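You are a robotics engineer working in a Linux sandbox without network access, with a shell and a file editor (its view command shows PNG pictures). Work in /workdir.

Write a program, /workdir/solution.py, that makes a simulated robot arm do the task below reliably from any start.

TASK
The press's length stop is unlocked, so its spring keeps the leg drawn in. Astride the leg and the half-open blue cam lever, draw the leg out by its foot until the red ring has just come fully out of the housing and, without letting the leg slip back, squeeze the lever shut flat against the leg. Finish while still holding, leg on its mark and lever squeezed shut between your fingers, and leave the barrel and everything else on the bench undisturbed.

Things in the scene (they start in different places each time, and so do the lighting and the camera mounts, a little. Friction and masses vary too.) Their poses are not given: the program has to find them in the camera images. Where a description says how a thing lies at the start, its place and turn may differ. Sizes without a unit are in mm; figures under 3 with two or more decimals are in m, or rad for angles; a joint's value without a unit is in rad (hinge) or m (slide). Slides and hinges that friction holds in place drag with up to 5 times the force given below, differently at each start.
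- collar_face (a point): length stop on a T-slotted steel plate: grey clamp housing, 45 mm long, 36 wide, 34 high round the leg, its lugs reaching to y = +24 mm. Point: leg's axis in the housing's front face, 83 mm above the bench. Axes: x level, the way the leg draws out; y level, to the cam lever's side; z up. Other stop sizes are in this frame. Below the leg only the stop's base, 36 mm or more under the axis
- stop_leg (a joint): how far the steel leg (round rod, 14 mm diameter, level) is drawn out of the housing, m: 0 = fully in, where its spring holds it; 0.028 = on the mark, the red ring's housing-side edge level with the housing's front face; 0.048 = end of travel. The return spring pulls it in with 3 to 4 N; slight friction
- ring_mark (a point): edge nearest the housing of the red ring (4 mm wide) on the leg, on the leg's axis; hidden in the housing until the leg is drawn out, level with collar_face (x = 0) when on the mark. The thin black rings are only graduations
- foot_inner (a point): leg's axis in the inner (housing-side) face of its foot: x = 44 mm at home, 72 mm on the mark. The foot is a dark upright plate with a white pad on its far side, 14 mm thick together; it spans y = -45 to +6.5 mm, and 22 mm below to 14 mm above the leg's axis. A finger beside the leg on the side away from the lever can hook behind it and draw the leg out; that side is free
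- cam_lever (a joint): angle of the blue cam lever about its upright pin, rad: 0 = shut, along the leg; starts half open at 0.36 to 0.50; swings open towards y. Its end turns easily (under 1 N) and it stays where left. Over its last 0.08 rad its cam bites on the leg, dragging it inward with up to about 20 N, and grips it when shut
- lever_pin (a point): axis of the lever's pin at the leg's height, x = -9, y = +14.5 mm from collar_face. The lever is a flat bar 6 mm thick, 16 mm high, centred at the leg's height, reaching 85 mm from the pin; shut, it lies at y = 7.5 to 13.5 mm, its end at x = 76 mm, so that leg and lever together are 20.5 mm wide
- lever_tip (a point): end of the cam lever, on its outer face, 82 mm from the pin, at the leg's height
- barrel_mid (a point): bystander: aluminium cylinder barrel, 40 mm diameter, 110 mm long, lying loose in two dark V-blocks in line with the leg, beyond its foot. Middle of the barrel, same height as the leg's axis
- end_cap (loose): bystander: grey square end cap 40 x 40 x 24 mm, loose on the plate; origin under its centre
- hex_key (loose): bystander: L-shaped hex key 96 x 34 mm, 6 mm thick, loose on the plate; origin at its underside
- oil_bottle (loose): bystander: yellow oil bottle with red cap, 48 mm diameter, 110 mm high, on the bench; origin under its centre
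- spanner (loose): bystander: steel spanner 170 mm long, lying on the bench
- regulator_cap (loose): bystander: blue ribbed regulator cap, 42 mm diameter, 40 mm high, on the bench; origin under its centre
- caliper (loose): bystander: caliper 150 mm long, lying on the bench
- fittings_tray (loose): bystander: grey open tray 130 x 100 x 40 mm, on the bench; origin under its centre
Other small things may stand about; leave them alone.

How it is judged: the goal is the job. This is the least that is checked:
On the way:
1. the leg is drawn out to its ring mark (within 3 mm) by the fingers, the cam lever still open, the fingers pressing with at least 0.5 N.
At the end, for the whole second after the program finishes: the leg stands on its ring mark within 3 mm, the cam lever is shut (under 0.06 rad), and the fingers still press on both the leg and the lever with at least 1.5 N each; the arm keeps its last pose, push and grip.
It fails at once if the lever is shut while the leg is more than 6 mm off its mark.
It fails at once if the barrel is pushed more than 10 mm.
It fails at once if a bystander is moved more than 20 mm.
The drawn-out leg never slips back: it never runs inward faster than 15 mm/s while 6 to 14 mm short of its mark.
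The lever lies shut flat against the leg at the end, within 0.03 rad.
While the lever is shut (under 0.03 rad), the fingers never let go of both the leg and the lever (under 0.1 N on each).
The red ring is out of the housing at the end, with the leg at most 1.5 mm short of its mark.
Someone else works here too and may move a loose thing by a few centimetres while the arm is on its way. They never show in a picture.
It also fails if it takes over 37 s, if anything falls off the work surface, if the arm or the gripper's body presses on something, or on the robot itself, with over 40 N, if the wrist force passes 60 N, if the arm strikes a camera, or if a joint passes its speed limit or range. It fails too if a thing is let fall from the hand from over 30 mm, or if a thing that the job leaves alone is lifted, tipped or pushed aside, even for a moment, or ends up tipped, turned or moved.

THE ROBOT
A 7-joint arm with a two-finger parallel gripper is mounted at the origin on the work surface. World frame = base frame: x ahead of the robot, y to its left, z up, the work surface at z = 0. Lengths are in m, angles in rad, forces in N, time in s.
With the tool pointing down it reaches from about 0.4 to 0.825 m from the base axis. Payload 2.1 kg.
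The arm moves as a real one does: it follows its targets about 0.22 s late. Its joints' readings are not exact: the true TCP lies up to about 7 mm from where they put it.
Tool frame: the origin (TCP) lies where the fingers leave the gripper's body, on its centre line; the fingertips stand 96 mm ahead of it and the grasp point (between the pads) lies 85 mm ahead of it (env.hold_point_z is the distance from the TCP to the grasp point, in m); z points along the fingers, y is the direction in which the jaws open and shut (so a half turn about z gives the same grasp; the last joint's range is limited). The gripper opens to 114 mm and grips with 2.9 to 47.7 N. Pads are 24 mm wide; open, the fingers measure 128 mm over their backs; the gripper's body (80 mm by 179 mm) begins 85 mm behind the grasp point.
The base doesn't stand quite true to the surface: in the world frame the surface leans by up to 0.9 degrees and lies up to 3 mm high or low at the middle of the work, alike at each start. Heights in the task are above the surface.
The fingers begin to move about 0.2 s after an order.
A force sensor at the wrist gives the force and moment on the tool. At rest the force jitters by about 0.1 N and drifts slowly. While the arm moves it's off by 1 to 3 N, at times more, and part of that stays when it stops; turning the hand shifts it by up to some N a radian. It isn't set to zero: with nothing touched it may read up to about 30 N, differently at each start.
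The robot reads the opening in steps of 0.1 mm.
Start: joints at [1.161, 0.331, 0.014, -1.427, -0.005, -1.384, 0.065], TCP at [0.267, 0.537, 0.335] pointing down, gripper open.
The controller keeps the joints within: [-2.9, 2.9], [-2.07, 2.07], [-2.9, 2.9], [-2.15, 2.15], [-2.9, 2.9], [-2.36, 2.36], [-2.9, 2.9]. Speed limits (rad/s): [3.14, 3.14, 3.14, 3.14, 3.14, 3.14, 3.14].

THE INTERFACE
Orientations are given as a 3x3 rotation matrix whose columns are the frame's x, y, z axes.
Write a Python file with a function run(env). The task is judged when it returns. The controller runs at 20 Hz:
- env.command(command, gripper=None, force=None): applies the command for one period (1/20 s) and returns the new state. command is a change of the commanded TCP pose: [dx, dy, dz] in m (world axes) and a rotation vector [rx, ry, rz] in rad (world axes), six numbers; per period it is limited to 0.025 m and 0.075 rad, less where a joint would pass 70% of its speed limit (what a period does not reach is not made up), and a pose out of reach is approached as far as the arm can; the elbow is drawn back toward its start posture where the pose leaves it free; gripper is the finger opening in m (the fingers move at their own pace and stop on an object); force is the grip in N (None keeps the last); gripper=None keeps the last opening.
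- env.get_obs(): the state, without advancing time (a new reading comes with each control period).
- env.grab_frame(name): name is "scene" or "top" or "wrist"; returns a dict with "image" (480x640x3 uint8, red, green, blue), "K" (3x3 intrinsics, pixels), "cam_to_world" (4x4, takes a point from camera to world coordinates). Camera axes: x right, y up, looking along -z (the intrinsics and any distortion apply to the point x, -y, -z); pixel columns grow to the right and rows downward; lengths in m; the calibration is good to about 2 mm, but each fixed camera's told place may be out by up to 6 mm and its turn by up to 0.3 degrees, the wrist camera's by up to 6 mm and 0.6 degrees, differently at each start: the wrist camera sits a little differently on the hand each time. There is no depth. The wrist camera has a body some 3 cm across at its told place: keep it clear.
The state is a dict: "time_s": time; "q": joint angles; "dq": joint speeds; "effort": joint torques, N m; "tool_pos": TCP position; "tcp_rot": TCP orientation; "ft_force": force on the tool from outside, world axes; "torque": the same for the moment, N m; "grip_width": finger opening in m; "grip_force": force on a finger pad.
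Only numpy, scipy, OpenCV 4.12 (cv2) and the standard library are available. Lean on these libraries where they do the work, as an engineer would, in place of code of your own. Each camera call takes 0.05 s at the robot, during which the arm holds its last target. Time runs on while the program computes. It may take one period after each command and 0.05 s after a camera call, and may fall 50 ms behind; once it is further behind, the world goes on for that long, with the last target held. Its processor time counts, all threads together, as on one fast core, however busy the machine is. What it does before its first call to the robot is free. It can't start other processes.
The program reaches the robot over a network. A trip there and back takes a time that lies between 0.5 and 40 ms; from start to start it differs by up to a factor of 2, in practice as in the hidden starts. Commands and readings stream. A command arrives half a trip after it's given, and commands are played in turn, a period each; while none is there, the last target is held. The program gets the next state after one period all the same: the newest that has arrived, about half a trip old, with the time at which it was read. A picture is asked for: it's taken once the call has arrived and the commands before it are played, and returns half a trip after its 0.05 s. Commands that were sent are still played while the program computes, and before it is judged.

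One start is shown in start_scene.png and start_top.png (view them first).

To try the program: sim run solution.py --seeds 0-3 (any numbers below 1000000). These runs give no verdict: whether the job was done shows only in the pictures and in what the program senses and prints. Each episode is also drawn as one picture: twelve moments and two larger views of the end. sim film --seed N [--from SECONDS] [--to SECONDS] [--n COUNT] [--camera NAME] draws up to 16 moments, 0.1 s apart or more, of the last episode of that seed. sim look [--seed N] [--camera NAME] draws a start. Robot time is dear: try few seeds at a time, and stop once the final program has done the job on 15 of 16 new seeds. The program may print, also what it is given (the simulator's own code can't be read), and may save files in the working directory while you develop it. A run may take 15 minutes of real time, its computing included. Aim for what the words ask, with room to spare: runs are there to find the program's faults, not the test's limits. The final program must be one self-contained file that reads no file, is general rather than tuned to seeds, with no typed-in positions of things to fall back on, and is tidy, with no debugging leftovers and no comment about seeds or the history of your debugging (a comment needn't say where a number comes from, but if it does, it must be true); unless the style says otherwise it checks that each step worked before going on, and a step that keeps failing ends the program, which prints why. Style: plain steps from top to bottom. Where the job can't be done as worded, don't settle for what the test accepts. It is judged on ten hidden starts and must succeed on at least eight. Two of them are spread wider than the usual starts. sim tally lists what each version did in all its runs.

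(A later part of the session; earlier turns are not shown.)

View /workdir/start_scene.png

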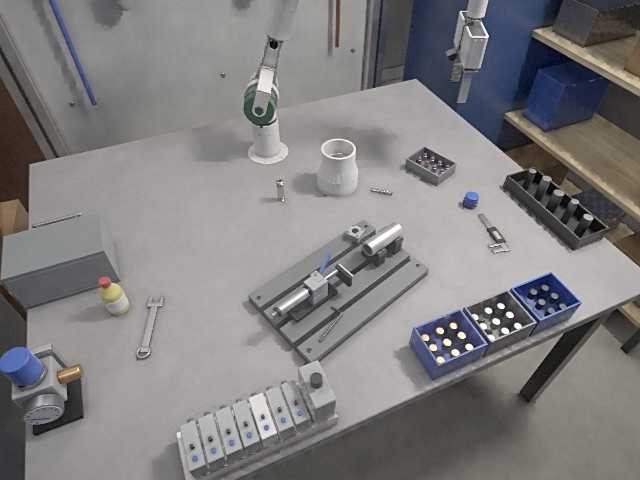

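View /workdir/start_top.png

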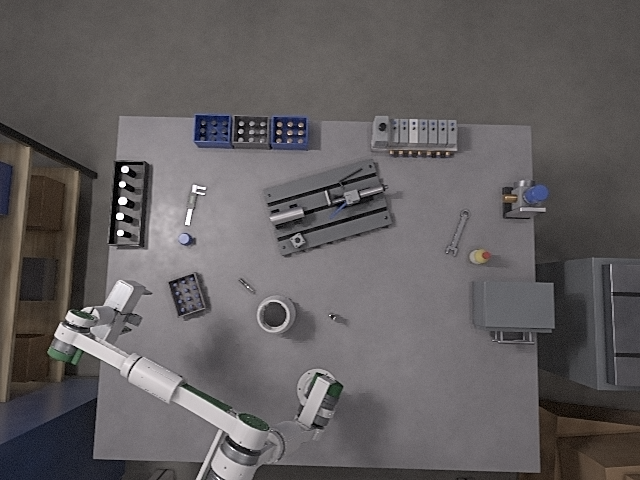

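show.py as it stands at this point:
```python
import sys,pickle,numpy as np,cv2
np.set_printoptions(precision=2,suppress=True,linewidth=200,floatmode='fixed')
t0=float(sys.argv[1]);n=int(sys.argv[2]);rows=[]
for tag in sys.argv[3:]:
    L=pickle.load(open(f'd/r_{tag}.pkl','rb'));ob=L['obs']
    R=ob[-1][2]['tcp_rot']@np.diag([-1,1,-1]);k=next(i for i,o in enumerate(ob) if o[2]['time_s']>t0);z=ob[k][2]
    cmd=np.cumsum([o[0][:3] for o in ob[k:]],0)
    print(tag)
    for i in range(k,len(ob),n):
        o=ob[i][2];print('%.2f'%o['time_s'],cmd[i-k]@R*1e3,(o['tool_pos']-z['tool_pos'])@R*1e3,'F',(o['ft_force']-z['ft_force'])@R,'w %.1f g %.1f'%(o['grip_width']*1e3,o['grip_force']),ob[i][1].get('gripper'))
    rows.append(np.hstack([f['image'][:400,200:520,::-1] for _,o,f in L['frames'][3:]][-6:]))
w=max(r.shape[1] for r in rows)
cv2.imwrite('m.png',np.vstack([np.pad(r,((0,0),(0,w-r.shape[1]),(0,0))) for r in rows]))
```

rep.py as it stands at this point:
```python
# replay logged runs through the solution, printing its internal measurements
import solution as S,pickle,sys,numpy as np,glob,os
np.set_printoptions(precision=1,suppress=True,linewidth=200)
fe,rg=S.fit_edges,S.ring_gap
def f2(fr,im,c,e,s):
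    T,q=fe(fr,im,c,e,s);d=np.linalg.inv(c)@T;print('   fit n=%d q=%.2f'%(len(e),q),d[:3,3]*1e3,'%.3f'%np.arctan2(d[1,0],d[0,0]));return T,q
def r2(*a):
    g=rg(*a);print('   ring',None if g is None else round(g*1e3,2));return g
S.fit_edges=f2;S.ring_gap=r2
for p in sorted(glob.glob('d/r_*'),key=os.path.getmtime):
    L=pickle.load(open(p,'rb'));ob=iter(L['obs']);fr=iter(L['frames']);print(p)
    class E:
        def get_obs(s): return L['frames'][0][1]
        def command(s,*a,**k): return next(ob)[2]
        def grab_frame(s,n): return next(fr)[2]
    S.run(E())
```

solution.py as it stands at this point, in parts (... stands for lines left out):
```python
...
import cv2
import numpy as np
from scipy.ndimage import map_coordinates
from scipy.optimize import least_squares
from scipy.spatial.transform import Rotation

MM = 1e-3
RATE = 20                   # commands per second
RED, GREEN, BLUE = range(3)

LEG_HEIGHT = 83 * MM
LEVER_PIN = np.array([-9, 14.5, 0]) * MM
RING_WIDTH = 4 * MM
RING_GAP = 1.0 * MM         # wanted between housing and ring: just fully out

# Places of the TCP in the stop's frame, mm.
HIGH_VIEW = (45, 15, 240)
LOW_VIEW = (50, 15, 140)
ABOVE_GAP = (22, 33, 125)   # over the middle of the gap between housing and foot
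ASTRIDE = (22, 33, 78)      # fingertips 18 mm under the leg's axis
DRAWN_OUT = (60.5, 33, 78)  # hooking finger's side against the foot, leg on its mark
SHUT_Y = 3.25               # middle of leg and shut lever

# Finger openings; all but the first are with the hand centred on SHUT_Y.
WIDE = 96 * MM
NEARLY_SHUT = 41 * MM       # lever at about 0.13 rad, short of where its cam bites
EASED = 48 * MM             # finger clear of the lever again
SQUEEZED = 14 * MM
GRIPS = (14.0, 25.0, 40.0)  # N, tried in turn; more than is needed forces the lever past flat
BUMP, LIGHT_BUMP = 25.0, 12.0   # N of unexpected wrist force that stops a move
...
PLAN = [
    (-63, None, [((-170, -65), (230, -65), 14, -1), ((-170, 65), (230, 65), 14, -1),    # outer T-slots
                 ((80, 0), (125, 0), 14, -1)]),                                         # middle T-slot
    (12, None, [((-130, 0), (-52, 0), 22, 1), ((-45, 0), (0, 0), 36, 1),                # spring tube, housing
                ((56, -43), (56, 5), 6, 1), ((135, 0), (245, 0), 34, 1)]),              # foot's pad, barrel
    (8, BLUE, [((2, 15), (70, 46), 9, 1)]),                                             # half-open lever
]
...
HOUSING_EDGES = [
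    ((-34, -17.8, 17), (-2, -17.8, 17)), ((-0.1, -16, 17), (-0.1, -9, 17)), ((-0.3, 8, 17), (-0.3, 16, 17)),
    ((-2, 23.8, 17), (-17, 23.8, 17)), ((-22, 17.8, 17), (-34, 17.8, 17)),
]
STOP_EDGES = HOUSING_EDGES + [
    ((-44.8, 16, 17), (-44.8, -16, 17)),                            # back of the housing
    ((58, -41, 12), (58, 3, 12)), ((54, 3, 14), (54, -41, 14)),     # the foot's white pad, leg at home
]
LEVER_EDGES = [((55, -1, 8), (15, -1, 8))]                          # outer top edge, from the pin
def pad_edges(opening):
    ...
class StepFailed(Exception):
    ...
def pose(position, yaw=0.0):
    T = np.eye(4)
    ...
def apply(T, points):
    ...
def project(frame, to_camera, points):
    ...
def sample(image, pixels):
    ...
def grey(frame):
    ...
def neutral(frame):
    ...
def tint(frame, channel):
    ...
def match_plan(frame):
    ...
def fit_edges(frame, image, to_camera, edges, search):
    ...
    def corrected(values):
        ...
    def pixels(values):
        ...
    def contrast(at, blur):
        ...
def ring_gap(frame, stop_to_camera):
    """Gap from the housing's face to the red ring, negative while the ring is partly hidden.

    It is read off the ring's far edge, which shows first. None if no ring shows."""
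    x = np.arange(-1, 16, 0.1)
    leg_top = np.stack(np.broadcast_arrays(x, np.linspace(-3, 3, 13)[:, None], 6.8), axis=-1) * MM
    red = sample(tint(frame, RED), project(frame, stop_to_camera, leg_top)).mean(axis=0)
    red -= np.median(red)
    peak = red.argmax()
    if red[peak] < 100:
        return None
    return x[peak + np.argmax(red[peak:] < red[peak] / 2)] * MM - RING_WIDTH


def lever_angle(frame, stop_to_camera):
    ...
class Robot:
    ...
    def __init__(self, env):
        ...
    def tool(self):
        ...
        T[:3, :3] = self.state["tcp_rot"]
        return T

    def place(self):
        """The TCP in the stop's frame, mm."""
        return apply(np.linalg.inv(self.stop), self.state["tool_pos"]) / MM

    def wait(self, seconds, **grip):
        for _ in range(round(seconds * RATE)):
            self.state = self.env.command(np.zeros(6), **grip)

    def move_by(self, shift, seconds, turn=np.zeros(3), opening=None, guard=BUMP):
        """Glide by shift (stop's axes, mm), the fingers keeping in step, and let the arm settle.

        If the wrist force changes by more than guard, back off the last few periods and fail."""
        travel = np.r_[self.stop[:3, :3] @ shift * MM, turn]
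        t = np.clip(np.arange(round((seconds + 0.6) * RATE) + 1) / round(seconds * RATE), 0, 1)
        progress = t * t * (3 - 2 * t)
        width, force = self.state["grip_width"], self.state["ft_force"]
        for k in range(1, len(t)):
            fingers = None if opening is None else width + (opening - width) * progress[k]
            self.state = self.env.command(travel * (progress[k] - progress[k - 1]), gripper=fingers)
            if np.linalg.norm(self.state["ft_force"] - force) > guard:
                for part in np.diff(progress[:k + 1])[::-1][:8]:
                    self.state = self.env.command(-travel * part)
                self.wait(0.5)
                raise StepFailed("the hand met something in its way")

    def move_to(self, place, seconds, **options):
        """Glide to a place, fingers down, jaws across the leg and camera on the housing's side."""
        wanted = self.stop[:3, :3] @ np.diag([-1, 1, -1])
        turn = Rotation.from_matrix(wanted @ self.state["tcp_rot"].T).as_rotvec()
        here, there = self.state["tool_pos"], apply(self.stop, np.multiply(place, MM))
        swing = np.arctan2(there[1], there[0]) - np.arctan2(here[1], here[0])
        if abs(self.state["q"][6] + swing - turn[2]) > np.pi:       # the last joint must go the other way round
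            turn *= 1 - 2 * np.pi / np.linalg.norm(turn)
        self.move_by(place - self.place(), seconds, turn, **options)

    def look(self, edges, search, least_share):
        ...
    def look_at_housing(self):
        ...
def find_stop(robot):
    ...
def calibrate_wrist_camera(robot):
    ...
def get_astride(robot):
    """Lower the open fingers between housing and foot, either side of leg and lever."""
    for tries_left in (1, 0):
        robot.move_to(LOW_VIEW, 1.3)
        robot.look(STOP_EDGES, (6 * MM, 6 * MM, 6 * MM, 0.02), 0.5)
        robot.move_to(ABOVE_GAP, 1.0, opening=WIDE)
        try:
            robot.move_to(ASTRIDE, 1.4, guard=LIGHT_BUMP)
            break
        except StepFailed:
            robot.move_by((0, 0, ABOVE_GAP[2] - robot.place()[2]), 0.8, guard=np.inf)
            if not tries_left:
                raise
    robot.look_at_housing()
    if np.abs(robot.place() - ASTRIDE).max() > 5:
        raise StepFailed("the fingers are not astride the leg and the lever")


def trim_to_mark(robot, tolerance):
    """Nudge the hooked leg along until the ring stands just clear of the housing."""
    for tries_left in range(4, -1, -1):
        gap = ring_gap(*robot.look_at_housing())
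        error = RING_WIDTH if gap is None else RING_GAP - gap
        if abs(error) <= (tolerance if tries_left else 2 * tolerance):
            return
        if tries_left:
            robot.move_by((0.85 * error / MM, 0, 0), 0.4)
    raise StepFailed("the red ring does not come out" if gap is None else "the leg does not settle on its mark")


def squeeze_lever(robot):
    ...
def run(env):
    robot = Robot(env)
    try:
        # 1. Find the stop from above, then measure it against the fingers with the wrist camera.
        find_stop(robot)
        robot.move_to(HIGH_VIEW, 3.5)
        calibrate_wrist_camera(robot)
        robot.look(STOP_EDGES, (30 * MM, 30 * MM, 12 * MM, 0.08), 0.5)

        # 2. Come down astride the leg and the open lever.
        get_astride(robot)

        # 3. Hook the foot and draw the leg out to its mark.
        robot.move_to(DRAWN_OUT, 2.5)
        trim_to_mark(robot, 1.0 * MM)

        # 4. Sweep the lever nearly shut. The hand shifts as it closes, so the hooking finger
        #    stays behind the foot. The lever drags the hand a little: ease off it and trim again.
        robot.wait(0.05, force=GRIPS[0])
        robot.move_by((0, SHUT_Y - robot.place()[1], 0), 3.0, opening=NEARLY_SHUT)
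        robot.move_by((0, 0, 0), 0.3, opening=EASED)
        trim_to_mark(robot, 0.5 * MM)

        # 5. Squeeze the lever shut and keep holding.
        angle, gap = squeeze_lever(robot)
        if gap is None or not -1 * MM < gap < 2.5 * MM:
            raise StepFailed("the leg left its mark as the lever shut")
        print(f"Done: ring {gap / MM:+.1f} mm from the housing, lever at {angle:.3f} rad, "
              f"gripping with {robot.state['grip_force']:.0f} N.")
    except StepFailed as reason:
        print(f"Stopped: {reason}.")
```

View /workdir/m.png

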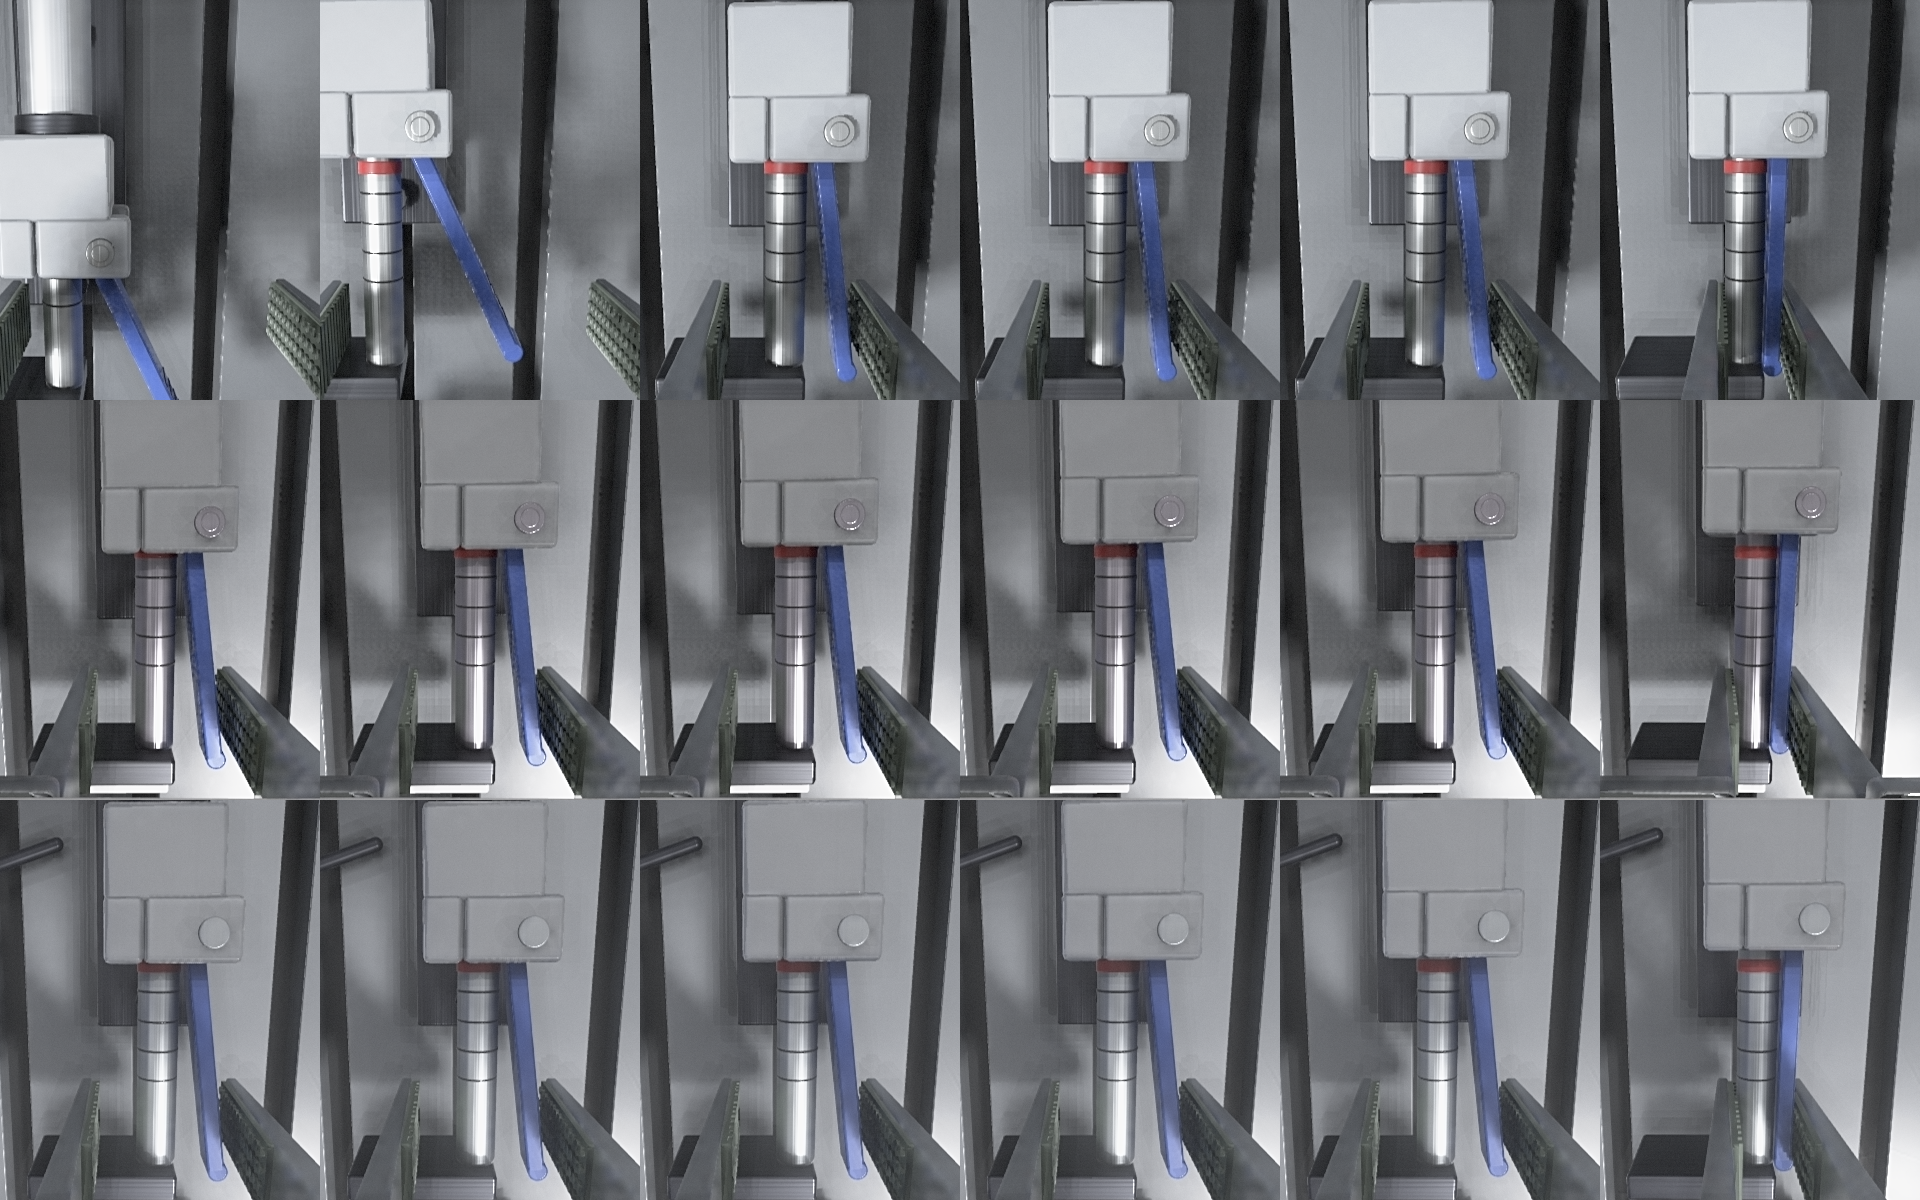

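```bash
cd /workdir; python3 - <<'E'
s=open('solution.py').read()
def R(a,b):
    global s
    assert s.count(a)==1,a
    s=s.replace(a,b)
a=s.index('DRAWN_OUT = ');b=s.index('GRIPS = ')
s=s[:a]+'''AT_FOOT = (29, 40, 78)      # hooking finger 1 mm from the leg and 3 mm from the foot
DRAWN_OUT = (60, 40, 78)    # leg on its mark

# Finger openings, mm; all but the first with the hooking finger at the leg.
WIDE = 96
NEARLY_SHUT = 33            # lever at about 0.15 rad, short of where its cam bites
SHUT = 21
SQUEEZED = 14

'''+s[b:]
R("RING_GAP = 1.0 * MM         # wanted","RING_GAP = 0.8              # mm wanted")
R("RING_WIDTH = 4 * MM\n","RING_WIDTH = 4.0            # mm\n")
R("Gap from the housing's face to the red ring, negative while the ring is partly hidden.","Gap in mm from the housing's face to the red ring, negative while the ring is partly hidden.")
R("red[peak] / 2)] * MM - RING_WIDTH","red[peak] / 2)] - RING_WIDTH")
R("opening=WIDE)","opening=WIDE * MM)")
a=s.index('def trim_to_mark');b=s.index('def run(')
s=s[:a]+'''def close_on_mark(robot, gap, start, end, speed, tolerance):
    """Keep the leg on its mark while the opening goes from start to end (mm) at speed (mm/s).

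    gap is the ring's gap as just seen. The hand follows the closing at half its speed, so that the
    hooking finger stays put. The arm is soft and sticks, so its place along the leg is held by
    feedback, and the fingers wait whenever the leg is further than tolerance (mm) from its mark."""
    mark = robot.place()[0] + RING_GAP - gap
    force = robot.state["ft_force"]
    opening, push, total, waited = start, 0.0, 0.0, 0.0
    while True:
        error = mark - robot.place()[0]
        on_mark = abs(error) < tolerance + 0.2 * waited         # the longer the wait, the less fussy
        if on_mark and opening <= end:
            return
        waited += 0 if on_mark else 1 / RATE
        if waited > 5:
            raise StepFailed("the leg does not settle on its mark")
        if np.linalg.norm(robot.state["ft_force"] - force) > BUMP:
            raise StepFailed("the fingers met something while closing")
        error = max(error, -1.0)                # pulling back hard would end in the leg running in
        total = np.clip(total + 1.5 * error / RATE, -6, 6)
        along, push = total + 0.7 * error - push, total + 0.7 * error
        closing = min(speed / RATE, opening - end) if on_mark else 0.0
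        opening -= closing
        robot.step((along, -closing / 2, 0), gripper=opening * MM)


def read_ring(robot):
    """The ring's gap; draws the leg a little further if the ring does not show yet."""
    for _ in range(3):
        gap = ring_gap(*robot.look_at_housing())
        if gap is not None:
            return gap
        robot.move_by((3, 0, 0), 0.4)
    raise StepFailed("the red ring does not come out")


def draw_leg(robot):
    """Hook the foot and draw the leg out until the ring is seen just clear of the housing."""
    robot.move_to(AT_FOOT, 0.6)
    robot.move_to(DRAWN_OUT, 2.0)
    for _ in range(3):
        gap = read_ring(robot)
        if abs(gap - RING_GAP) < 1.0:
            return gap
        close_on_mark(robot, gap, WIDE, WIDE, speed=0, tolerance=0.5)
        robot.wait(0.4)
    raise StepFailed("the leg does not stay on its mark")


def squeeze_lever(robot):
    """Squeeze leg and lever together, harder if the lever is not yet flat, and check the result."""
    for force in GRIPS:
        robot.wait(0.8, gripper=SQUEEZED * MM, force=force)
        frame, seen = robot.look_at_housing()
        angle, gap = lever_angle(frame, seen), ring_gap(frame, seen)
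        if gap is None or abs(gap - RING_GAP) > 1.8:
            raise StepFailed("the leg left its mark as the lever shut")
        if angle is not None and angle < 0.015 and robot.state["grip_force"] > force / 2:
            return angle, gap
    raise StepFailed("the lever is not seen shut flat between the fingers")


'''+s[b:]
a=s.index('        # 3. Hook');b=s.index('        print(f"Done')
s=s[:a]+'''        # 3. Draw the leg out to its mark.
        gap = draw_leg(robot)

        # 4. Sweep the lever nearly shut. Its end drags the hand outward a little on the way.
        robot.wait(0.05, force=GRIPS[0])
        close_on_mark(robot, gap, WIDE, NEARLY_SHUT, speed=22, tolerance=5.0)
        robot.wait(0.3)

        # 5. Read the ring afresh and shut the lever slowly through its cam's bite.
        close_on_mark(robot, read_ring(robot), NEARLY_SHUT, SHUT, speed=5, tolerance=0.5)

        # 6. Squeeze, and keep holding.
        angle, gap = squeeze_lever(robot)
'''+s[b:]
R("{gap / MM:+.1f}","{gap:+.1f}")
R('''    def wait(self, seconds, **grip):
        for _ in range(round(seconds * RATE)):
            self.state = self.env.command(np.zeros(6), **grip)
''','''    def step(self, shift, turn=(0, 0, 0), **grip):
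        """One period's command: shift in mm along the stop's axes, turn in world axes."""
        self.state = self.env.command(np.r_[self.stop[:3, :3] @ shift * MM, turn], **grip)

    def wait(self, seconds, **grip):
        for _ in range(round(seconds * RATE)):
            self.step((0, 0, 0), **grip)
''')
a=s.index('    def move_by');b=s.index('    def move_to')
s=s[:a]+'''    def move_by(self, shift, seconds, turn=(0, 0, 0), guard=BUMP, **grip):
        """Glide smoothly by shift and turn, and let the arm settle.

        If the wrist force changes by more than guard, take back the last few periods and fail."""
        t = np.linspace(0, 1, round(seconds * RATE) + 1)
        parts = np.r_[np.diff(t * t * (3 - 2 * t)), np.zeros(round(0.6 * RATE))]
        shifts, turns = np.outer(parts, shift), np.outer(parts, turn)
        force = self.state["ft_force"]
        for k in range(len(parts)):
            self.step(shifts[k], turns[k], **grip)
            if np.linalg.norm(self.state["ft_force"] - force) > guard:
                for back in range(k, max(k - 10, -1), -1):
                    self.step(-shifts[back], -turns[back])
                self.wait(0.5)
                raise StepFailed("the hand met something in its way")

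'''+s[b:]
R("opening=WIDE * MM)","gripper=WIDE * MM)")
open('solution.py','w').write(s)
E
sed -i 's/round(g\*1e3,2)/round(g,2)/' rep.py
rm d/r_*; cat solution.py wrap.txt > dev.py; sim run dev.py --seeds 5,7,9 ; python3 rep.py;  python3 show.py 13.6 4 $(ls -tr d/r_* | grep -o '[0-9]*')
```

```text
seed 5: ran (24.56 s, 0.68 s of it while the program computed)
  peaks (forces smoothed over 0.04 s; joint_speed as a share of its limit): {'wrist_N': 10.28, 'joint_speed': 0.3}
  printed:
    Done: ring -0.2 mm from the housing, lever at -0.014 rad, gripping with 15 N.
    log 33022
seed 7: ran (22.99 s, 0.74 s of it while the program computed)
  peaks (forces smoothed over 0.04 s; joint_speed as a share of its limit): {'wrist_N': 7.48, 'joint_speed': 0.27}
  printed:
    Done: ring +0.6 mm from the housing, lever at -0.008 rad, gripping with 14 N.
    log 91382
seed 9: ran (23.93 s, 0.78 s of it while the program computed)
  peaks (forces smoothed over 0.04 s; joint_speed as a share of its limit): {'wrist_N': 6.67, 'joint_speed': 0.19}
  printed:
    Done: ring +0.8 mm from the housing, lever at -0.005 rad, gripping with 15 N.
    log 34217
seed 5 drawn, picture: /workdir/pics/film_16_5.png
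seed 7 drawn, picture: /workdir/pics/film_16_7.png
seed 9 drawn, picture: /workdir/pics/film_16_9.png
3 run
d/r_91382.pkl
   fit n=6 q=0.95 [ 1.4 -1.8 -1.5] 0.000
   fit n=8 q=1.00 [ 8.1 -0.3 -4.7] -0.014
   fit n=8 q=0.93 [-1.7  0.3  0.4] -0.004
   fit n=5 q=0.86 [-0.7  0.2 -0. ] 0.000
   fit n=5 q=0.72 [-0.   0.3  0. ] -0.000
   ring 0.1
   fit n=5 q=0.92 [ 0.1 -0.4 -0. ] -0.000
   ring -0.1
   fit n=5 q=0.97 [ 0.1 -0.1 -0. ] -0.000
   fit n=1 q=1.00 [ 0.  0. -0.] -0.008
   ring 0.6
Done: ring +0.6 mm from the housing, lever at -0.008 rad, gripping with 14 N.
d/r_34217.pkl
   fit n=6 q=0.80 [ 2.   2.  -1.8] 0.000
   fit n=8 q=1.00 [ 3.9  4.5 -8. ] 0.027
   fit n=8 q=0.93 [-0.5  0.7  1. ] -0.004
   fit n=5 q=0.81 [-0.1 -0.   0. ] 0.000
   fit n=5 q=0.72 [0.4 0.3 0. ] 0.000
   ring -0.3
   fit n=5 q=0.78 [-0.  -0.1  0. ] 0.000
   ring 0.5
   fit n=5 q=0.64 [ 0.3 -0.1  0. ] -0.000
   ring -0.1
   fit n=5 q=0.58 [ 0.  -0.1  0. ] 0.000
   fit n=1 q=0.80 [0. 0. 0.] -0.005
   ring 0.8
Done: ring +0.8 mm from the housing, lever at -0.005 rad, gripping with 15 N.
d/r_33022.pkl
   fit n=6 q=0.85 [5.8 0.7 1.8] -0.000
   fit n=8 q=1.00 [ 2.   1.8 -3.5] -0.011
   fit n=8 q=0.96 [-0.9  0.3 -0. ] 0.002
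   fit n=5 q=0.81 [-0.5 -0.1  0. ] 0.000
   fit n=5 q=0.92 [0.3 0.6 0. ] -0.000
   ring -0.0
   fit n=5 q=0.81 [ 0.2 -0.4  0. ] 0.000
   ring -1.6
   fit n=5 q=0.67 [ 0.2 -0.  -0. ] 0.000
   fit n=1 q=1.00 [-0.  0.  0.] -0.014
   ring -0.2
Done: ring -0.2 mm from the housing, lever at -0.014 rad, gripping with 15 N.
91382
13.64 [ 0.36 -0.00 -0.00] [0.00 0.00 0.00] F [0.00 0.00 0.00] w 96.0 g 2.2 None
13.84 [ 0.85 -0.00 -0.00] [2.17 0.05 0.04] F [ 0.05 -0.67 -0.13] w 96.0 g 2.2 None
14.04 [ 0.85 -0.00 -0.00] [2.93 0.06 0.07] F [ 0.05 -1.40 -0.33] w 96.0 g 2.2 None
14.24 [ 0.85 -0.00 -0.00] [3.11 0.09 0.05] F [ 0.07 -1.96 -0.30] w 96.0 g 2.2 None
14.51 [ 0.85 -0.00 -0.00] [3.32 0.13 0.06] F [-0.02 -2.68 -0.57] w 96.0 g 2.2 None
14.71 [ 1.46 -2.20  0.01] [3.74 0.04 0.10] F [-0.29 -1.79  0.20] w 96.0 g 2.2 0.09160000000000003
14.91 [ 0.58 -4.41  0.02] [ 4.96 -1.66  0.02] F [ 0.29 -2.82  0.24] w 92.3 g 2.2 0.08720000000000004
15.11 [ 0.03 -6.61  0.02] [ 5.11 -3.69 -0.03] F [ 0.17 -2.67 -0.04] w 87.9 g 2.1 0.08280000000000007
15.31 [-0.26 -8.81  0.03] [ 5.03 -5.76  0.01] F [ 0.66 -2.53  0.16] w 83.6 g 1.9 0.0784000000000001
15.51 [ -0.31 -11.01   0.04] [ 4.37 -7.94  0.06] F [ 1.40 -1.71  0.44] w 79.1 g 1.6 0.07400000000000012
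15.71 [  0.76 -13.21   0.05] [  3.18 -10.15   0.13] F [ 1.44 -1.93  0.98] w 74.7 g 1.7 0.06960000000000013
15.91 [  1.14 -15.40   0.06] [  3.21 -12.34   0.15] F [ 1.28 -1.57  1.78] w 70.4 g 1.7 0.06520000000000016
16.11 [  1.34 -17.60   0.07] [  3.28 -14.53   0.16] F [ 1.01 -1.44  2.22] w 65.9 g 1.8 0.06080000000000016
16.31 [  1.56 -19.80   0.08] [  3.35 -16.69   0.14] F [ 0.64 -1.78  2.33] w 61.5 g 1.9 0.05640000000000016
16.51 [  1.74 -22.00   0.09] [  3.55 -18.57   0.07] F [ 1.11 -1.78  2.44] w 57.1 g 2.8 0.05200000000000015
16.71 [  0.82 -24.20   0.09] [  4.92 -20.45  -0.04] F [ 1.76 -1.45  2.38] w 52.7 g 2.9 0.04760000000000014
16.91 [  0.43 -26.41   0.10] [  4.87 -22.44  -0.14] F [ 2.40 -0.67  2.51] w 48.4 g 2.4 0.04320000000000014
17.11 [  0.83 -28.60   0.11] [  3.91 -24.56  -0.24] F [2.64 0.06 2.53] w 43.9 g 2.3 0.03880000000000013
17.31 [  1.67 -30.80   0.12] [  3.16 -26.83  -0.24] F [1.51 1.16 4.05] w 39.5 g 2.0 0.034400000000000125
17.51 [  1.85 -31.50   0.13] [  3.27 -29.04  -0.26] F [0.61 2.44 3.88] w 35.1 g 2.4 None
17.71 [  1.85 -31.50   0.13] [  3.37 -30.08  -0.25] F [0.08 2.65 4.30] w 33.0 g 2.6 None
17.97 [  2.63 -31.50   0.13] [  3.55 -30.15  -0.24] F [-0.29  3.18  4.72] w 33.0 g 2.7 0.033
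18.17 [  2.75 -31.50   0.13] [  3.60 -30.17  -0.26] F [-0.49  3.44  4.97] w 33.0 g 2.8 0.033
18.37 [  2.92 -31.50   0.13] [  3.68 -30.15  -0.24] F [-0.89  3.44  5.03] w 33.0 g 2.8 0.033
18.57 [  3.08 -32.00   0.13] [  3.68 -30.23  -0.33] F [-0.85  3.45  4.77] w 33.0 g 2.8 0.032
18.77 [  3.17 -32.50   0.13] [  3.82 -30.64  -0.36] F [-0.91  3.31  4.72] w 32.1 g 2.8 0.031
18.97 [  3.23 -33.00   0.14] [  3.90 -31.13  -0.34] F [-1.14  3.27  4.75] w 31.1 g 2.8 0.03
19.17 [  3.26 -33.50   0.14] [  4.00 -31.65  -0.34] F [-0.93  3.11  4.50] w 30.1 g 2.8 0.029
19.37 [  3.27 -34.00   0.14] [  4.06 -32.14  -0.34] F [-0.72  3.16  4.59] w 29.1 g 2.8 0.028
19.57 [  3.30 -34.50   0.14] [  4.13 -32.63  -0.34] F [-0.71  3.21  4.48] w 28.2 g 2.8 0.027
19.77 [  3.29 -35.00   0.14] [  4.17 -33.12  -0.35] F [-0.69  3.30  4.44] w 27.2 g 2.8 0.026000000000000002
19.97 [  3.29 -35.50   0.15] [  4.25 -33.61  -0.34] F [-0.73  3.37  4.54] w 26.2 g 2.8 0.025
20.17 [  3.29 -36.00   0.15] [  4.27 -34.12  -0.34] F [-0.49  3.20  4.70] w 25.1 g 2.8 0.024
20.37 [  3.27 -36.50   0.15] [  4.26 -34.63  -0.34] F [-0.40  3.08  4.53] w 24.1 g 2.8 0.023
20.57 [  3.28 -37.00   0.15] [  4.29 -35.10  -0.34] F [-0.73  3.28  4.65] w 23.1 g 2.8 0.022
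20.77 [  3.24 -37.50   0.15] [  4.32 -35.62  -0.35] F [-0.71  3.20  4.77] w 22.1 g 2.8 0.021
20.97 [  3.24 -37.50   0.15] [  4.30 -35.95  -0.40] F [-0.41  3.12  4.27] w 21.2 g 4.4 0.014
21.17 [  3.24 -37.50   0.15] [  4.26 -35.80  -0.53] F [-0.37  3.30  4.32] w 19.2 g 14.4 0.014
21.37 [  3.24 -37.50   0.15] [  4.26 -35.80  -0.56] F [-0.48  3.21  4.54] w 19.2 g 14.4 0.014
21.57 [  3.24 -37.50   0.15] [  4.27 -35.79  -0.58] F [-0.55  3.33  4.66] w 19.2 g 14.5 0.014
34217
13.62 [ 0.45  0.00 -0.00] [0.00 0.00 0.00] F [0.00 0.00 0.00] w 96.0 g 2.2 None
13.82 [ 1.30  0.00 -0.01] [ 2.50 -0.00  0.03] F [-0.05  0.62  1.06] w 96.0 g 2.2 None
14.02 [ 1.30  0.00 -0.01] [ 3.45 -0.01 -0.08] F [-0.15  0.99  1.74] w 96.0 g 2.2 None
14.22 [ 1.30  0.00 -0.01] [ 3.69 -0.03 -0.12] F [-0.17  1.01  1.97] w 96.0 g 2.2 None
14.42 [ 1.30  0.00 -0.01] [ 3.85 -0.08 -0.18] F [-0.13  0.75  1.54] w 96.0 g 2.2 None
14.68 [ 2.27  0.00 -0.01] [ 4.08 -0.06 -0.22] F [-0.38  1.15  1.91] w 96.0 g 2.2 0.096
14.88 [ 2.20  0.00 -0.01] [ 4.46 -0.10 -0.25] F [-0.25  0.85  1.64] w 96.0 g 2.2 None
15.08 [ 2.20  0.00 -0.01] [ 4.64 -0.09 -0.27] F [-0.06  1.05  1.47] w 96.0 g 2.2 None
15.34 [ 2.20  0.00 -0.01] [ 4.73 -0.10 -0.25] F [-0.20  1.03  1.93] w 96.0 g 2.2 None
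15.54 [ 2.49 -2.20  0.00] [ 4.85 -0.10 -0.27] F [-0.26  1.15  2.26] w 96.0 g 2.2 0.09160000000000003
15.74 [ 2.03 -4.40  0.01] [ 5.65 -1.68 -0.33] F [-0.00 -1.67 -0.90] w 92.3 g 2.2 0.08720000000000004
15.94 [ 1.36 -6.60  0.01] [ 5.97 -4.02 -0.20] F [ 0.17 -1.37 -0.47] w 87.9 g 2.0 0.08280000000000007
16.14 [ 1.21 -8.80  0.01] [ 5.66 -6.32 -0.24] F [ 1.12 -0.88  0.29] w 83.4 g 1.7 0.0784000000000001
16.34 [  2.02 -11.00   0.02] [ 4.45 -8.56 -0.21] F [ 0.88 -0.26  1.21] w 79.1 g 1.7 0.07400000000000012
16.54 [  2.43 -13.20   0.03] [  4.38 -10.76  -0.25] F [ 0.57 -0.02  1.57] w 74.7 g 1.8 0.06960000000000013
16.74 [  2.58 -15.40   0.03] [  4.44 -13.00  -0.29] F [0.32 0.39 1.85] w 70.2 g 1.9 0.06520000000000016
16.94 [  2.71 -17.60   0.04] [  4.51 -15.23  -0.32] F [0.06 0.52 1.99] w 65.9 g 2.1 0.06080000000000016
17.14 [  2.85 -19.80   0.04] [  4.60 -17.42  -0.35] F [-0.23  0.73  2.42] w 61.5 g 2.2 0.05640000000000016
17.34 [  2.05 -22.00   0.05] [  6.05 -19.56  -0.36] F [0.74 1.31 2.83] w 57.1 g 3.0 0.05200000000000015
17.54 [  1.50 -24.20   0.05] [  6.59 -21.87  -0.66] F [2.21 0.81 1.77] w 52.7 g 2.4 0.04760000000000014
17.74 [  1.54 -26.40   0.06] [  5.19 -24.08  -0.75] F [2.27 0.55 1.37] w 48.3 g 2.3 0.04320000000000014
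17.94 [  2.56 -28.60   0.06] [  4.24 -26.28  -0.74] F [1.96 0.25 0.49] w 43.9 g 2.2 0.03880000000000013
18.14 [  2.89 -30.80   0.07] [  4.23 -28.44  -0.72] F [ 1.21  0.28 -0.57] w 39.5 g 2.1 0.034400000000000125
18.34 [  2.98 -31.50   0.07] [  4.32 -30.60  -0.68] F [ 0.56 -0.57 -1.38] w 35.1 g 2.3 None
18.54 [  2.98 -31.50   0.07] [  4.40 -31.58  -0.63] F [ 0.18 -1.63 -2.88] w 33.0 g 2.5 None
18.81 [  3.74 -31.49   0.07] [  4.57 -31.63  -0.61] F [-0.44 -1.94 -3.63] w 33.0 g 2.6 0.033
19.01 [  3.92 -31.49   0.07] [  4.61 -31.64  -0.59] F [-0.79 -1.91 -3.75] w 33.0 g 2.7 0.033
19.21 [  4.11 -31.49   0.07] [  4.65 -31.63  -0.60] F [-0.99 -1.96 -3.69] w 33.0 g 2.7 0.033
19.41 [  4.25 -31.74   0.08] [  4.68 -31.64  -0.59] F [-1.23 -2.09 -3.73] w 33.0 g 2.7 0.0325
19.61 [  4.42 -32.24   0.08] [  4.76 -31.81  -0.58] F [-1.31 -1.96 -4.09] w 32.6 g 2.7 0.0315
19.81 [  4.47 -32.74   0.08] [  4.90 -32.29  -0.58] F [-1.29 -2.11 -4.12] w 31.6 g 2.7 0.0305
20.01 [  4.50 -33.24   0.08] [  5.04 -32.80  -0.57] F [-1.58 -2.03 -4.13] w 30.7 g 2.7 0.029500000000000002
20.21 [  4.43 -33.74   0.08] [  5.14 -33.29  -0.57] F [-1.63 -2.10 -4.13] w 29.7 g 2.8 0.0285
20.41 [  4.45 -34.24   0.08] [  5.22 -33.79  -0.56] F [-1.28 -2.09 -4.06] w 28.7 g 2.8 0.0275
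20.61 [  4.40 -34.74   0.08] [  5.30 -34.28  -0.59] F [-1.45 -2.09 -4.08] w 27.7 g 2.8 0.0265
20.81 [  4.40 -35.24   0.08] [  5.29 -34.76  -0.61] F [-1.43 -2.07 -4.06] w 26.7 g 2.8 0.025500000000000002
21.01 [  4.36 -35.74   0.09] [  5.33 -35.29  -0.59] F [-1.61 -2.17 -4.10] w 25.7 g 2.8 0.0245
21.21 [  4.32 -36.24   0.09] [  5.35 -35.80  -0.55] F [-1.43 -2.04 -4.39] w 24.6 g 2.8 0.0235
21.41 [  4.33 -36.74   0.09] [  5.38 -36.28  -0.58] F [-1.22 -2.00 -4.10] w 23.7 g 2.8 0.0225
21.61 [  4.30 -37.24   0.09] [  5.38 -36.78  -0.59] F [-1.20 -1.99 -4.15] w 22.7 g 3.1 0.021500000000000002
21.81 [  4.26 -37.49   0.09] [  5.37 -36.81  -0.55] F [-1.11 -1.05 -3.20] w 21.7 g 4.0 0.014
22.01 [  4.26 -37.49   0.09] [  5.34 -36.76  -0.62] F [-1.14 -1.23 -3.04] w 19.3 g 14.8 0.014
22.21 [  4.26 -37.49   0.09] [  5.35 -36.79  -0.59] F [-1.27 -1.01 -3.09] w 19.3 g 14.8 0.014
22.41 [  4.26 -37.49   0.09] [  5.32 -36.79  -0.59] F [-1.04 -1.02 -3.04] w 19.3 g 14.8 0.014
33022
13.64 [0.27 0.00 0.00] [0.00 0.00 0.00] F [0.00 0.00 0.00] w 96.0 g 2.2 None
13.84 [0.50 0.00 0.01] [1.85 0.00 0.05] F [-0.07 -0.65 -0.62] w 96.0 g 2.2 None
14.04 [0.50 0.00 0.01] [2.47 0.03 0.07] F [-0.09 -0.91 -1.28] w 96.0 g 2.2 None
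14.24 [0.50 0.00 0.01] [2.67 0.07 0.07] F [ 0.04 -1.46 -1.89] w 96.0 g 2.2 None
14.51 [ 1.12 -0.54  0.01] [2.91 0.11 0.13] F [-0.08 -1.92 -2.20] w 96.0 g 2.2 0.09490000000000001
14.71 [ 0.90 -2.75  0.02] [ 3.80 -0.14  0.35] F [ 0.25 -1.79 -2.13] w 95.5 g 2.1 0.09050000000000002
14.91 [ 0.57 -4.95  0.03] [ 3.85 -2.17  0.42] F [ 0.31 -1.39 -1.71] w 91.3 g 2.0 0.08610000000000005
15.11 [ 0.59 -7.15  0.04] [ 3.82 -4.36  0.51] F [ 0.99 -0.83 -1.36] w 87.0 g 1.7 0.08170000000000008
15.31 [ 0.78 -9.35  0.05] [ 3.50 -6.59  0.49] F [ 1.02 -0.57 -0.80] w 82.5 g 1.7 0.0773000000000001
15.51 [  1.03 -11.55   0.06] [ 3.41 -8.79  0.47] F [ 0.90 -0.06 -0.05] w 78.1 g 1.7 0.07290000000000012
15.71 [  1.10 -13.74   0.07] [  3.45 -11.02   0.47] F [0.62 0.28 0.76] w 73.8 g 1.8 0.06850000000000014
15.91 [  1.19 -15.94   0.08] [  3.50 -13.25   0.48] F [0.50 1.02 1.74] w 69.3 g 1.8 0.06410000000000017
16.11 [  1.23 -18.14   0.09] [  3.52 -15.45   0.45] F [0.39 1.18 2.44] w 64.9 g 1.9 0.05970000000000016
16.31 [  1.32 -20.34   0.10] [  3.56 -17.68   0.45] F [0.18 1.21 2.88] w 60.5 g 2.0 0.055300000000000155
16.51 [  1.36 -22.54   0.11] [  3.58 -19.87   0.44] F [0.18 1.45 3.51] w 56.1 g 2.1 0.050900000000000147
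16.71 [  1.09 -24.74   0.12] [  4.32 -21.98   0.42] F [0.88 0.86 2.87] w 51.7 g 2.9 0.046500000000000145
16.91 [  0.31 -26.95   0.12] [  5.69 -24.05   0.45] F [ 1.91 -0.48  1.60] w 47.4 g 3.1 0.04210000000000014
17.11 [  0.02 -29.15   0.13] [  5.68 -26.18   0.47] F [ 2.81 -1.88  0.73] w 42.9 g 2.4 0.03770000000000013
17.31 [  0.14 -31.35   0.14] [  3.94 -28.41   0.48] F [ 2.32 -1.48  1.98] w 38.6 g 2.4 0.03330000000000013
17.51 [  0.39 -31.50   0.14] [  1.47 -30.72   0.47] F [ 1.72 -0.37  2.58] w 34.2 g 2.3 None
17.77 [  2.25 -31.49   0.16] [  1.48 -31.31   0.43] F [1.16 0.60 3.35] w 33.0 g 2.7 0.033
17.98 [  2.91 -31.49   0.16] [  1.58 -31.45   0.44] F [0.14 2.20 4.86] w 33.0 g 2.4 0.033
18.18 [  3.29 -31.48   0.17] [  1.91 -31.55   0.35] F [-0.83  3.37  5.87] w 33.0 g 2.8 0.033
18.38 [  3.75 -31.48   0.17] [  2.07 -31.59   0.28] F [-1.23  3.46  6.25] w 33.0 g 2.8 0.033
18.57 [  4.20 -31.48   0.18] [  2.16 -31.61   0.30] F [-1.67  3.44  6.22] w 33.0 g 2.8 0.033
18.77 [  4.63 -31.48   0.18] [  2.25 -31.64   0.30] F [-2.06  3.59  6.50] w 33.0 g 2.9 0.033
18.98 [  5.00 -31.48   0.18] [  2.41 -31.71   0.21] F [-2.29  3.44  6.38] w 33.0 g 3.0 0.033
19.18 [  5.34 -31.48   0.19] [  2.54 -31.80   0.19] F [-2.36  3.36  6.37] w 33.0 g 3.1 0.033
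19.38 [  5.68 -31.47   0.19] [  2.61 -31.81   0.17] F [-2.62  3.50  6.64] w 33.0 g 3.2 0.033
19.57 [  5.94 -31.47   0.19] [  2.72 -31.85   0.12] F [-2.77  3.32  6.59] w 33.0 g 3.3 0.033
19.77 [  6.26 -31.47   0.20] [  2.79 -31.88   0.11] F [-3.01  3.25  6.82] w 33.0 g 3.3 0.033
19.98 [  6.44 -31.60   0.20] [  3.01 -31.98   0.11] F [-3.21  3.07  6.29] w 33.0 g 3.4 0.03275
20.18 [  6.63 -32.09   0.20] [  3.02 -32.07   0.06] F [-3.38  3.24  6.60] w 32.9 g 3.4 0.03175
20.38 [  6.77 -32.59   0.21] [  3.19 -32.56   0.12] F [-3.32  3.36  6.65] w 31.9 g 3.4 0.03075
20.57 [  6.73 -33.09   0.21] [  3.44 -33.06   0.03] F [-2.99  2.81  5.95] w 30.9 g 3.5 0.029750000000000002
20.77 [  6.67 -33.59   0.21] [  3.48 -33.56   0.01] F [-3.10  2.89  5.90] w 30.0 g 3.5 0.02875
20.98 [  6.63 -34.09   0.21] [  3.55 -34.03   0.02] F [-3.05  3.08  6.04] w 29.0 g 3.5 0.02775
21.18 [  6.62 -34.59   0.21] [  3.60 -34.50   0.01] F [-2.92  2.75  6.29] w 27.9 g 3.4 0.02675
21.38 [  6.59 -35.09   0.22] [  3.64 -34.97   0.03] F [-2.50  2.79  6.17] w 26.9 g 3.4 0.025750000000000002
21.57 [  6.58 -35.59   0.22] [  3.63 -35.50   0.01] F [-2.61  3.03  6.06] w 25.9 g 3.5 0.02475
21.77 [  6.57 -36.09   0.22] [  3.69 -35.96   0.03] F [-2.67  2.96  5.98] w 24.9 g 3.5 0.02375
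21.98 [  6.56 -36.59   0.22] [  3.71 -36.46   0.02] F [-2.56  2.99  5.69] w 23.9 g 3.5 0.02275
22.18 [  6.55 -37.09   0.22] [  3.70 -36.95  -0.00] F [-2.43  2.97  5.65] w 23.0 g 3.5 0.021750000000000002
22.38 [  6.53 -37.47   0.22] [  3.72 -37.39   0.02] F [-2.30  3.13  5.92] w 22.0 g 4.7 0.014
22.57 [  6.53 -37.47   0.22] [  3.71 -36.93  -0.21] F [-2.67  5.08  6.46] w 19.7 g 9.2 0.014
22.77 [  6.53 -37.47   0.22] [  3.70 -37.14  -0.20] F [-2.40  3.92  6.33] w 19.1 g 15.2 0.014
22.98 [  6.53 -37.47   0.22] [  3.74 -37.14  -0.21] F [-2.52  4.11  6.85] w 19.1 g 15.3 0.014
```

```bash
cd /workdir; python3 - <<'E'
s=open('solution.py').read()
def R(a,b):
    global s
    assert s.count(a)==1,a
    s=s.replace(a,b)
R("NEARLY_SHUT = 33            # lever at about 0.15 rad, short of where its cam bites\n","NEARLY_SHUT = 33            # lever at about 0.15 rad\nBITING = 28                 # lever just short of where its cam bites\n")
R("RING_GAP = 0.8 ","RING_GAP = 1.0 ")
R("DRAWN_OUT = (60, 40, 78)    #","DRAWN_OUT = (60.5, 40, 78)  #")
R('''        # 5. Read the ring afresh and shut the lever slowly through its cam's bite.
        close_on_mark(robot, read_ring(robot), NEARLY_SHUT, SHUT, speed=5, tolerance=0.5)
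''','''        # 5. Go on slowly, up to the cam's bite and then through it, reading the ring afresh each time.
        close_on_mark(robot, read_ring(robot), NEARLY_SHUT, BITING, speed=5, tolerance=0.5)
        close_on_mark(robot, read_ring(robot), BITING, SHUT, speed=5, tolerance=0.6)
''')
R('''    opening, push, total, waited = start, 0.0, 0.0, 0.0
''','''    opening, push, integral, waited = start, 0.0, 0.0, 0.0
''')
R('''        error = max(error, -1.0)                # pulling back hard would end in the leg running in
        total = np.clip(total + 1.5 * error / RATE, -6, 6)
        along, push = total + 0.7 * error - push, total + 0.7 * error
        closing = min(speed / RATE, opening - end) if on_mark else 0.0
        opening -= closing
        robot.step((along, -closing / 2, 0), gripper=opening * MM)
''','''
        error = max(error, -1.0)                # pulling back hard would end in the leg running in
        integral = np.clip(integral + 1.5 * error / RATE, -6, 6)
        new_push = integral + 0.7 * error
        new_opening = max(opening - speed / RATE, end) if on_mark else opening
        robot.step((new_push - push, (new_opening - opening) / 2, 0), gripper=new_opening * MM)
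        push, opening = new_push, new_opening
''')
R("abs(gap - RING_GAP) > 1.8","not -1.0 < gap < 2.7")
open('solution.py','w').write(s)
E
cat > sum.py <<'E'
import pickle,glob,os,numpy as np,cv2
ims=[]
for p in sorted(glob.glob('d/r_*'),key=os.path.getmtime):
    L=pickle.load(open(p,'rb'));ob=[o[2] for o in L['obs']];R=ob[-1]['tcp_rot']@np.diag([-1,1,-1])
    t=np.array([o['time_s'] for o in ob]);x=np.array([(o['tool_pos']-ob[-1]['tool_pos'])@R[:,0] for o in ob])*1e3;w=np.array([o['grip_width'] for o in ob])*1e3
    k=np.argmax((w<95)&(t>12));F=np.array([o['ft_force'] for o in ob]);q=np.array([o['q'] for o in ob]);d=(t>8.3)&(t<10.5)
    print(p,'x vs end while closing %.1f..%.1f'%(x[k:].min(),x[k:].max()),'w %.1f'%w[-1],'descent dF %.1f'%np.linalg.norm(F[d]-F[d][0],axis=1).max(),'q7 %.2f q4 %.2f'%(abs(q[:,6]).max(),abs(q[:,3]).max()),'frames',len(L['frames']))
    ims.append(L['frames'][-1][2]['image'][60:420,250:480,::-1])
while len(ims)%8: ims.append(ims[0]*0)
cv2.imwrite('m.png',np.vstack([np.hstack(ims[i:i+8]) for i in range(0,len(ims),8)]))
E
rm d/r_*; cat solution.py wrap.txt > dev.py; sim run dev.py --seeds 200-205 | grep -v drawn; python3 sum.py; python3 rep.py | grep -v "n=5"
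```

View /workdir/m.png

```text
seed 200: ran (22.41 s, 0.71 s of it while the program computed)
  peaks (forces smoothed over 0.04 s; joint_speed as a share of its limit): {'wrist_N': 6.34, 'joint_speed': 0.29}
  printed:
    Done: ring +1.1 mm from the housing, lever at -0.003 rad, gripping with 15 N.
    log 69292
seed 201: ran (27.69 s, 0.75 s of it while the program computed)
  peaks (forces smoothed over 0.04 s; joint_speed as a share of its limit): {'wrist_N': 11.34, 'joint_speed': 0.23}
  printed:
    Done: ring +0.5 mm from the housing, lever at -0.004 rad, gripping with 16 N.
    log 51884
seed 202: ran (23.55 s, 0.75 s of it while the program computed)
  peaks (forces smoothed over 0.04 s; joint_speed as a share of its limit): {'wrist_N': 6.01, 'joint_speed': 0.15}
  printed:
    Done: ring +1.2 mm from the housing, lever at -0.012 rad, gripping with 15 N.
    log 29216
seed 203: ran (23.32 s, 0.72 s of it while the program computed)
  peaks (forces smoothed over 0.04 s; joint_speed as a share of its limit): {'wrist_N': 6.36, 'joint_speed': 0.21}
  printed:
    Done: ring +1.2 mm from the housing, lever at -0.005 rad, gripping with 14 N.
    log 37544
seed 204: ran (25.28 s, 0.73 s of it while the program computed)
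  peaks (forces smoothed over 0.04 s; joint_speed as a share of its limit): {'wrist_N': 9.81, 'joint_speed': 0.2}
  printed:
    Done: ring +0.3 mm from the housing, lever at -0.008 rad, gripping with 16 N.
    log 81865
seed 205: ran (23.77 s, 0.75 s of it while the program computed)
  peaks (forces smoothed over 0.04 s; joint_speed as a share of its limit): {'wrist_N': 6.13, 'joint_speed': 0.22}
  printed:
    Done: ring +0.5 mm from the housing, lever at -0.004 rad, gripping with 14 N.
    log 44531
6 run
d/r_69292.pkl x vs end while closing -0.6..0.4 w 19.3 descent dF 0.9 q7 2.35 q4 1.82 frames 9
d/r_29216.pkl x vs end while closing -1.0..1.0 w 19.2 descent dF 0.8 q7 1.15 q4 1.85 frames 10
d/r_37544.pkl x vs end while closing -1.0..1.1 w 19.2 descent dF 0.9 q7 1.85 q4 1.65 frames 10
d/r_51884.pkl x vs end while closing -7.1..1.3 w 18.8 descent dF 1.4 q7 1.82 q4 1.93 frames 11
d/r_44531.pkl x vs end while closing -0.5..1.3 w 19.1 descent dF 0.8 q7 1.81 q4 1.77 frames 10
d/r_81865.pkl x vs end while closing -3.8..0.8 w 19.4 descent dF 0.7 q7 1.72 q4 1.83 frames 9
d/r_69292.pkl
   fit n=6 q=0.90 [ 3.  -2.   2.3] 0.000
   fit n=8 q=1.00 [11.5 -3.3 -4.6] -0.008
   fit n=8 q=0.94 [-0.8  0.5 -0.1] -0.006
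   ring 0.4
   ring 0.7
   ring 1.0
   fit n=1 q=1.00 [-0. -0.  0.] -0.003
   ring 1.1
Done: ring +1.1 mm from the housing, lever at -0.003 rad, gripping with 15 N.
d/r_29216.pkl
   fit n=6 q=0.89 [-2.6 -3.1  1.6] -0.000
   fit n=8 q=1.00 [ 0.5 -0.5 -8.9] 0.003
   fit n=8 q=0.95 [-0.8  1.   2.2] -0.010
   ring -0.1
   ring 0.9
   ring 0.4
   ring 0.9
   fit n=1 q=0.95 [0. 0. 0.] -0.012
   ring 1.2
Done: ring +1.2 mm from the housing, lever at -0.012 rad, gripping with 15 N.
d/r_37544.pkl
   fit n=6 q=0.85 [ 0.3 -0.   5.7] -0.000
   fit n=8 q=1.00 [-3.2 -2.8 -6.3] -0.021
   fit n=8 q=0.92 [-0.4  1.   0. ] -0.001
   ring -0.0
   ring 0.8
   ring 0.5
   ring 1.3
   fit n=1 q=0.70 [0. 0. 0.] -0.005
   ring 1.2
Done: ring +1.2 mm from the housing, lever at -0.005 rad, gripping with 14 N.
d/r_51884.pkl
   fit n=6 q=0.71 [ 0.4 -2.  -0. ] 0.000
   fit n=8 q=1.00 [-0.5 -1.2 -7.2] 0.008
   fit n=8 q=0.97 [-1.1  0.5 -0.4] -0.000
   ring -0.3
   ring 0.7
   ring None
   ring -1.4
   ring 0.1
   fit n=1 q=0.70 [-0.  0.  0.] -0.004
   ring 0.5
Done: ring +0.5 mm from the housing, lever at -0.004 rad, gripping with 16 N.
d/r_44531.pkl
   fit n=6 q=0.96 [ 5.9 -3.6 -2.6] -0.000
   fit n=8 q=1.00 [-1.7  3.3 -6.5] 0.007
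   fit n=8 q=0.93 [-1.   0.4  0.7] -0.006
   ring -0.3
   ring 0.5
   ring 0.3
   ring 1.6
   fit n=1 q=1.00 [ 0. -0. -0.] -0.004
   ring 0.5
Done: ring +0.5 mm from the housing, lever at -0.004 rad, gripping with 14 N.
d/r_81865.pkl
   fit n=6 q=0.94 [ 1.2 -1.9  2. ] 0.000
   fit n=8 q=1.00 [ 9.4  4.5 -6.5] -0.013
   fit n=8 q=0.99 [-1.5  1.4  0.4] -0.005
   ring 0.6
   ring -1.7
   ring 0.2
   fit n=1 q=1.00 [-0.  0.  0.] -0.008
   ring 0.3
Done: ring +0.3 mm from the housing, lever at -0.008 rad, gripping with 16 N.
```

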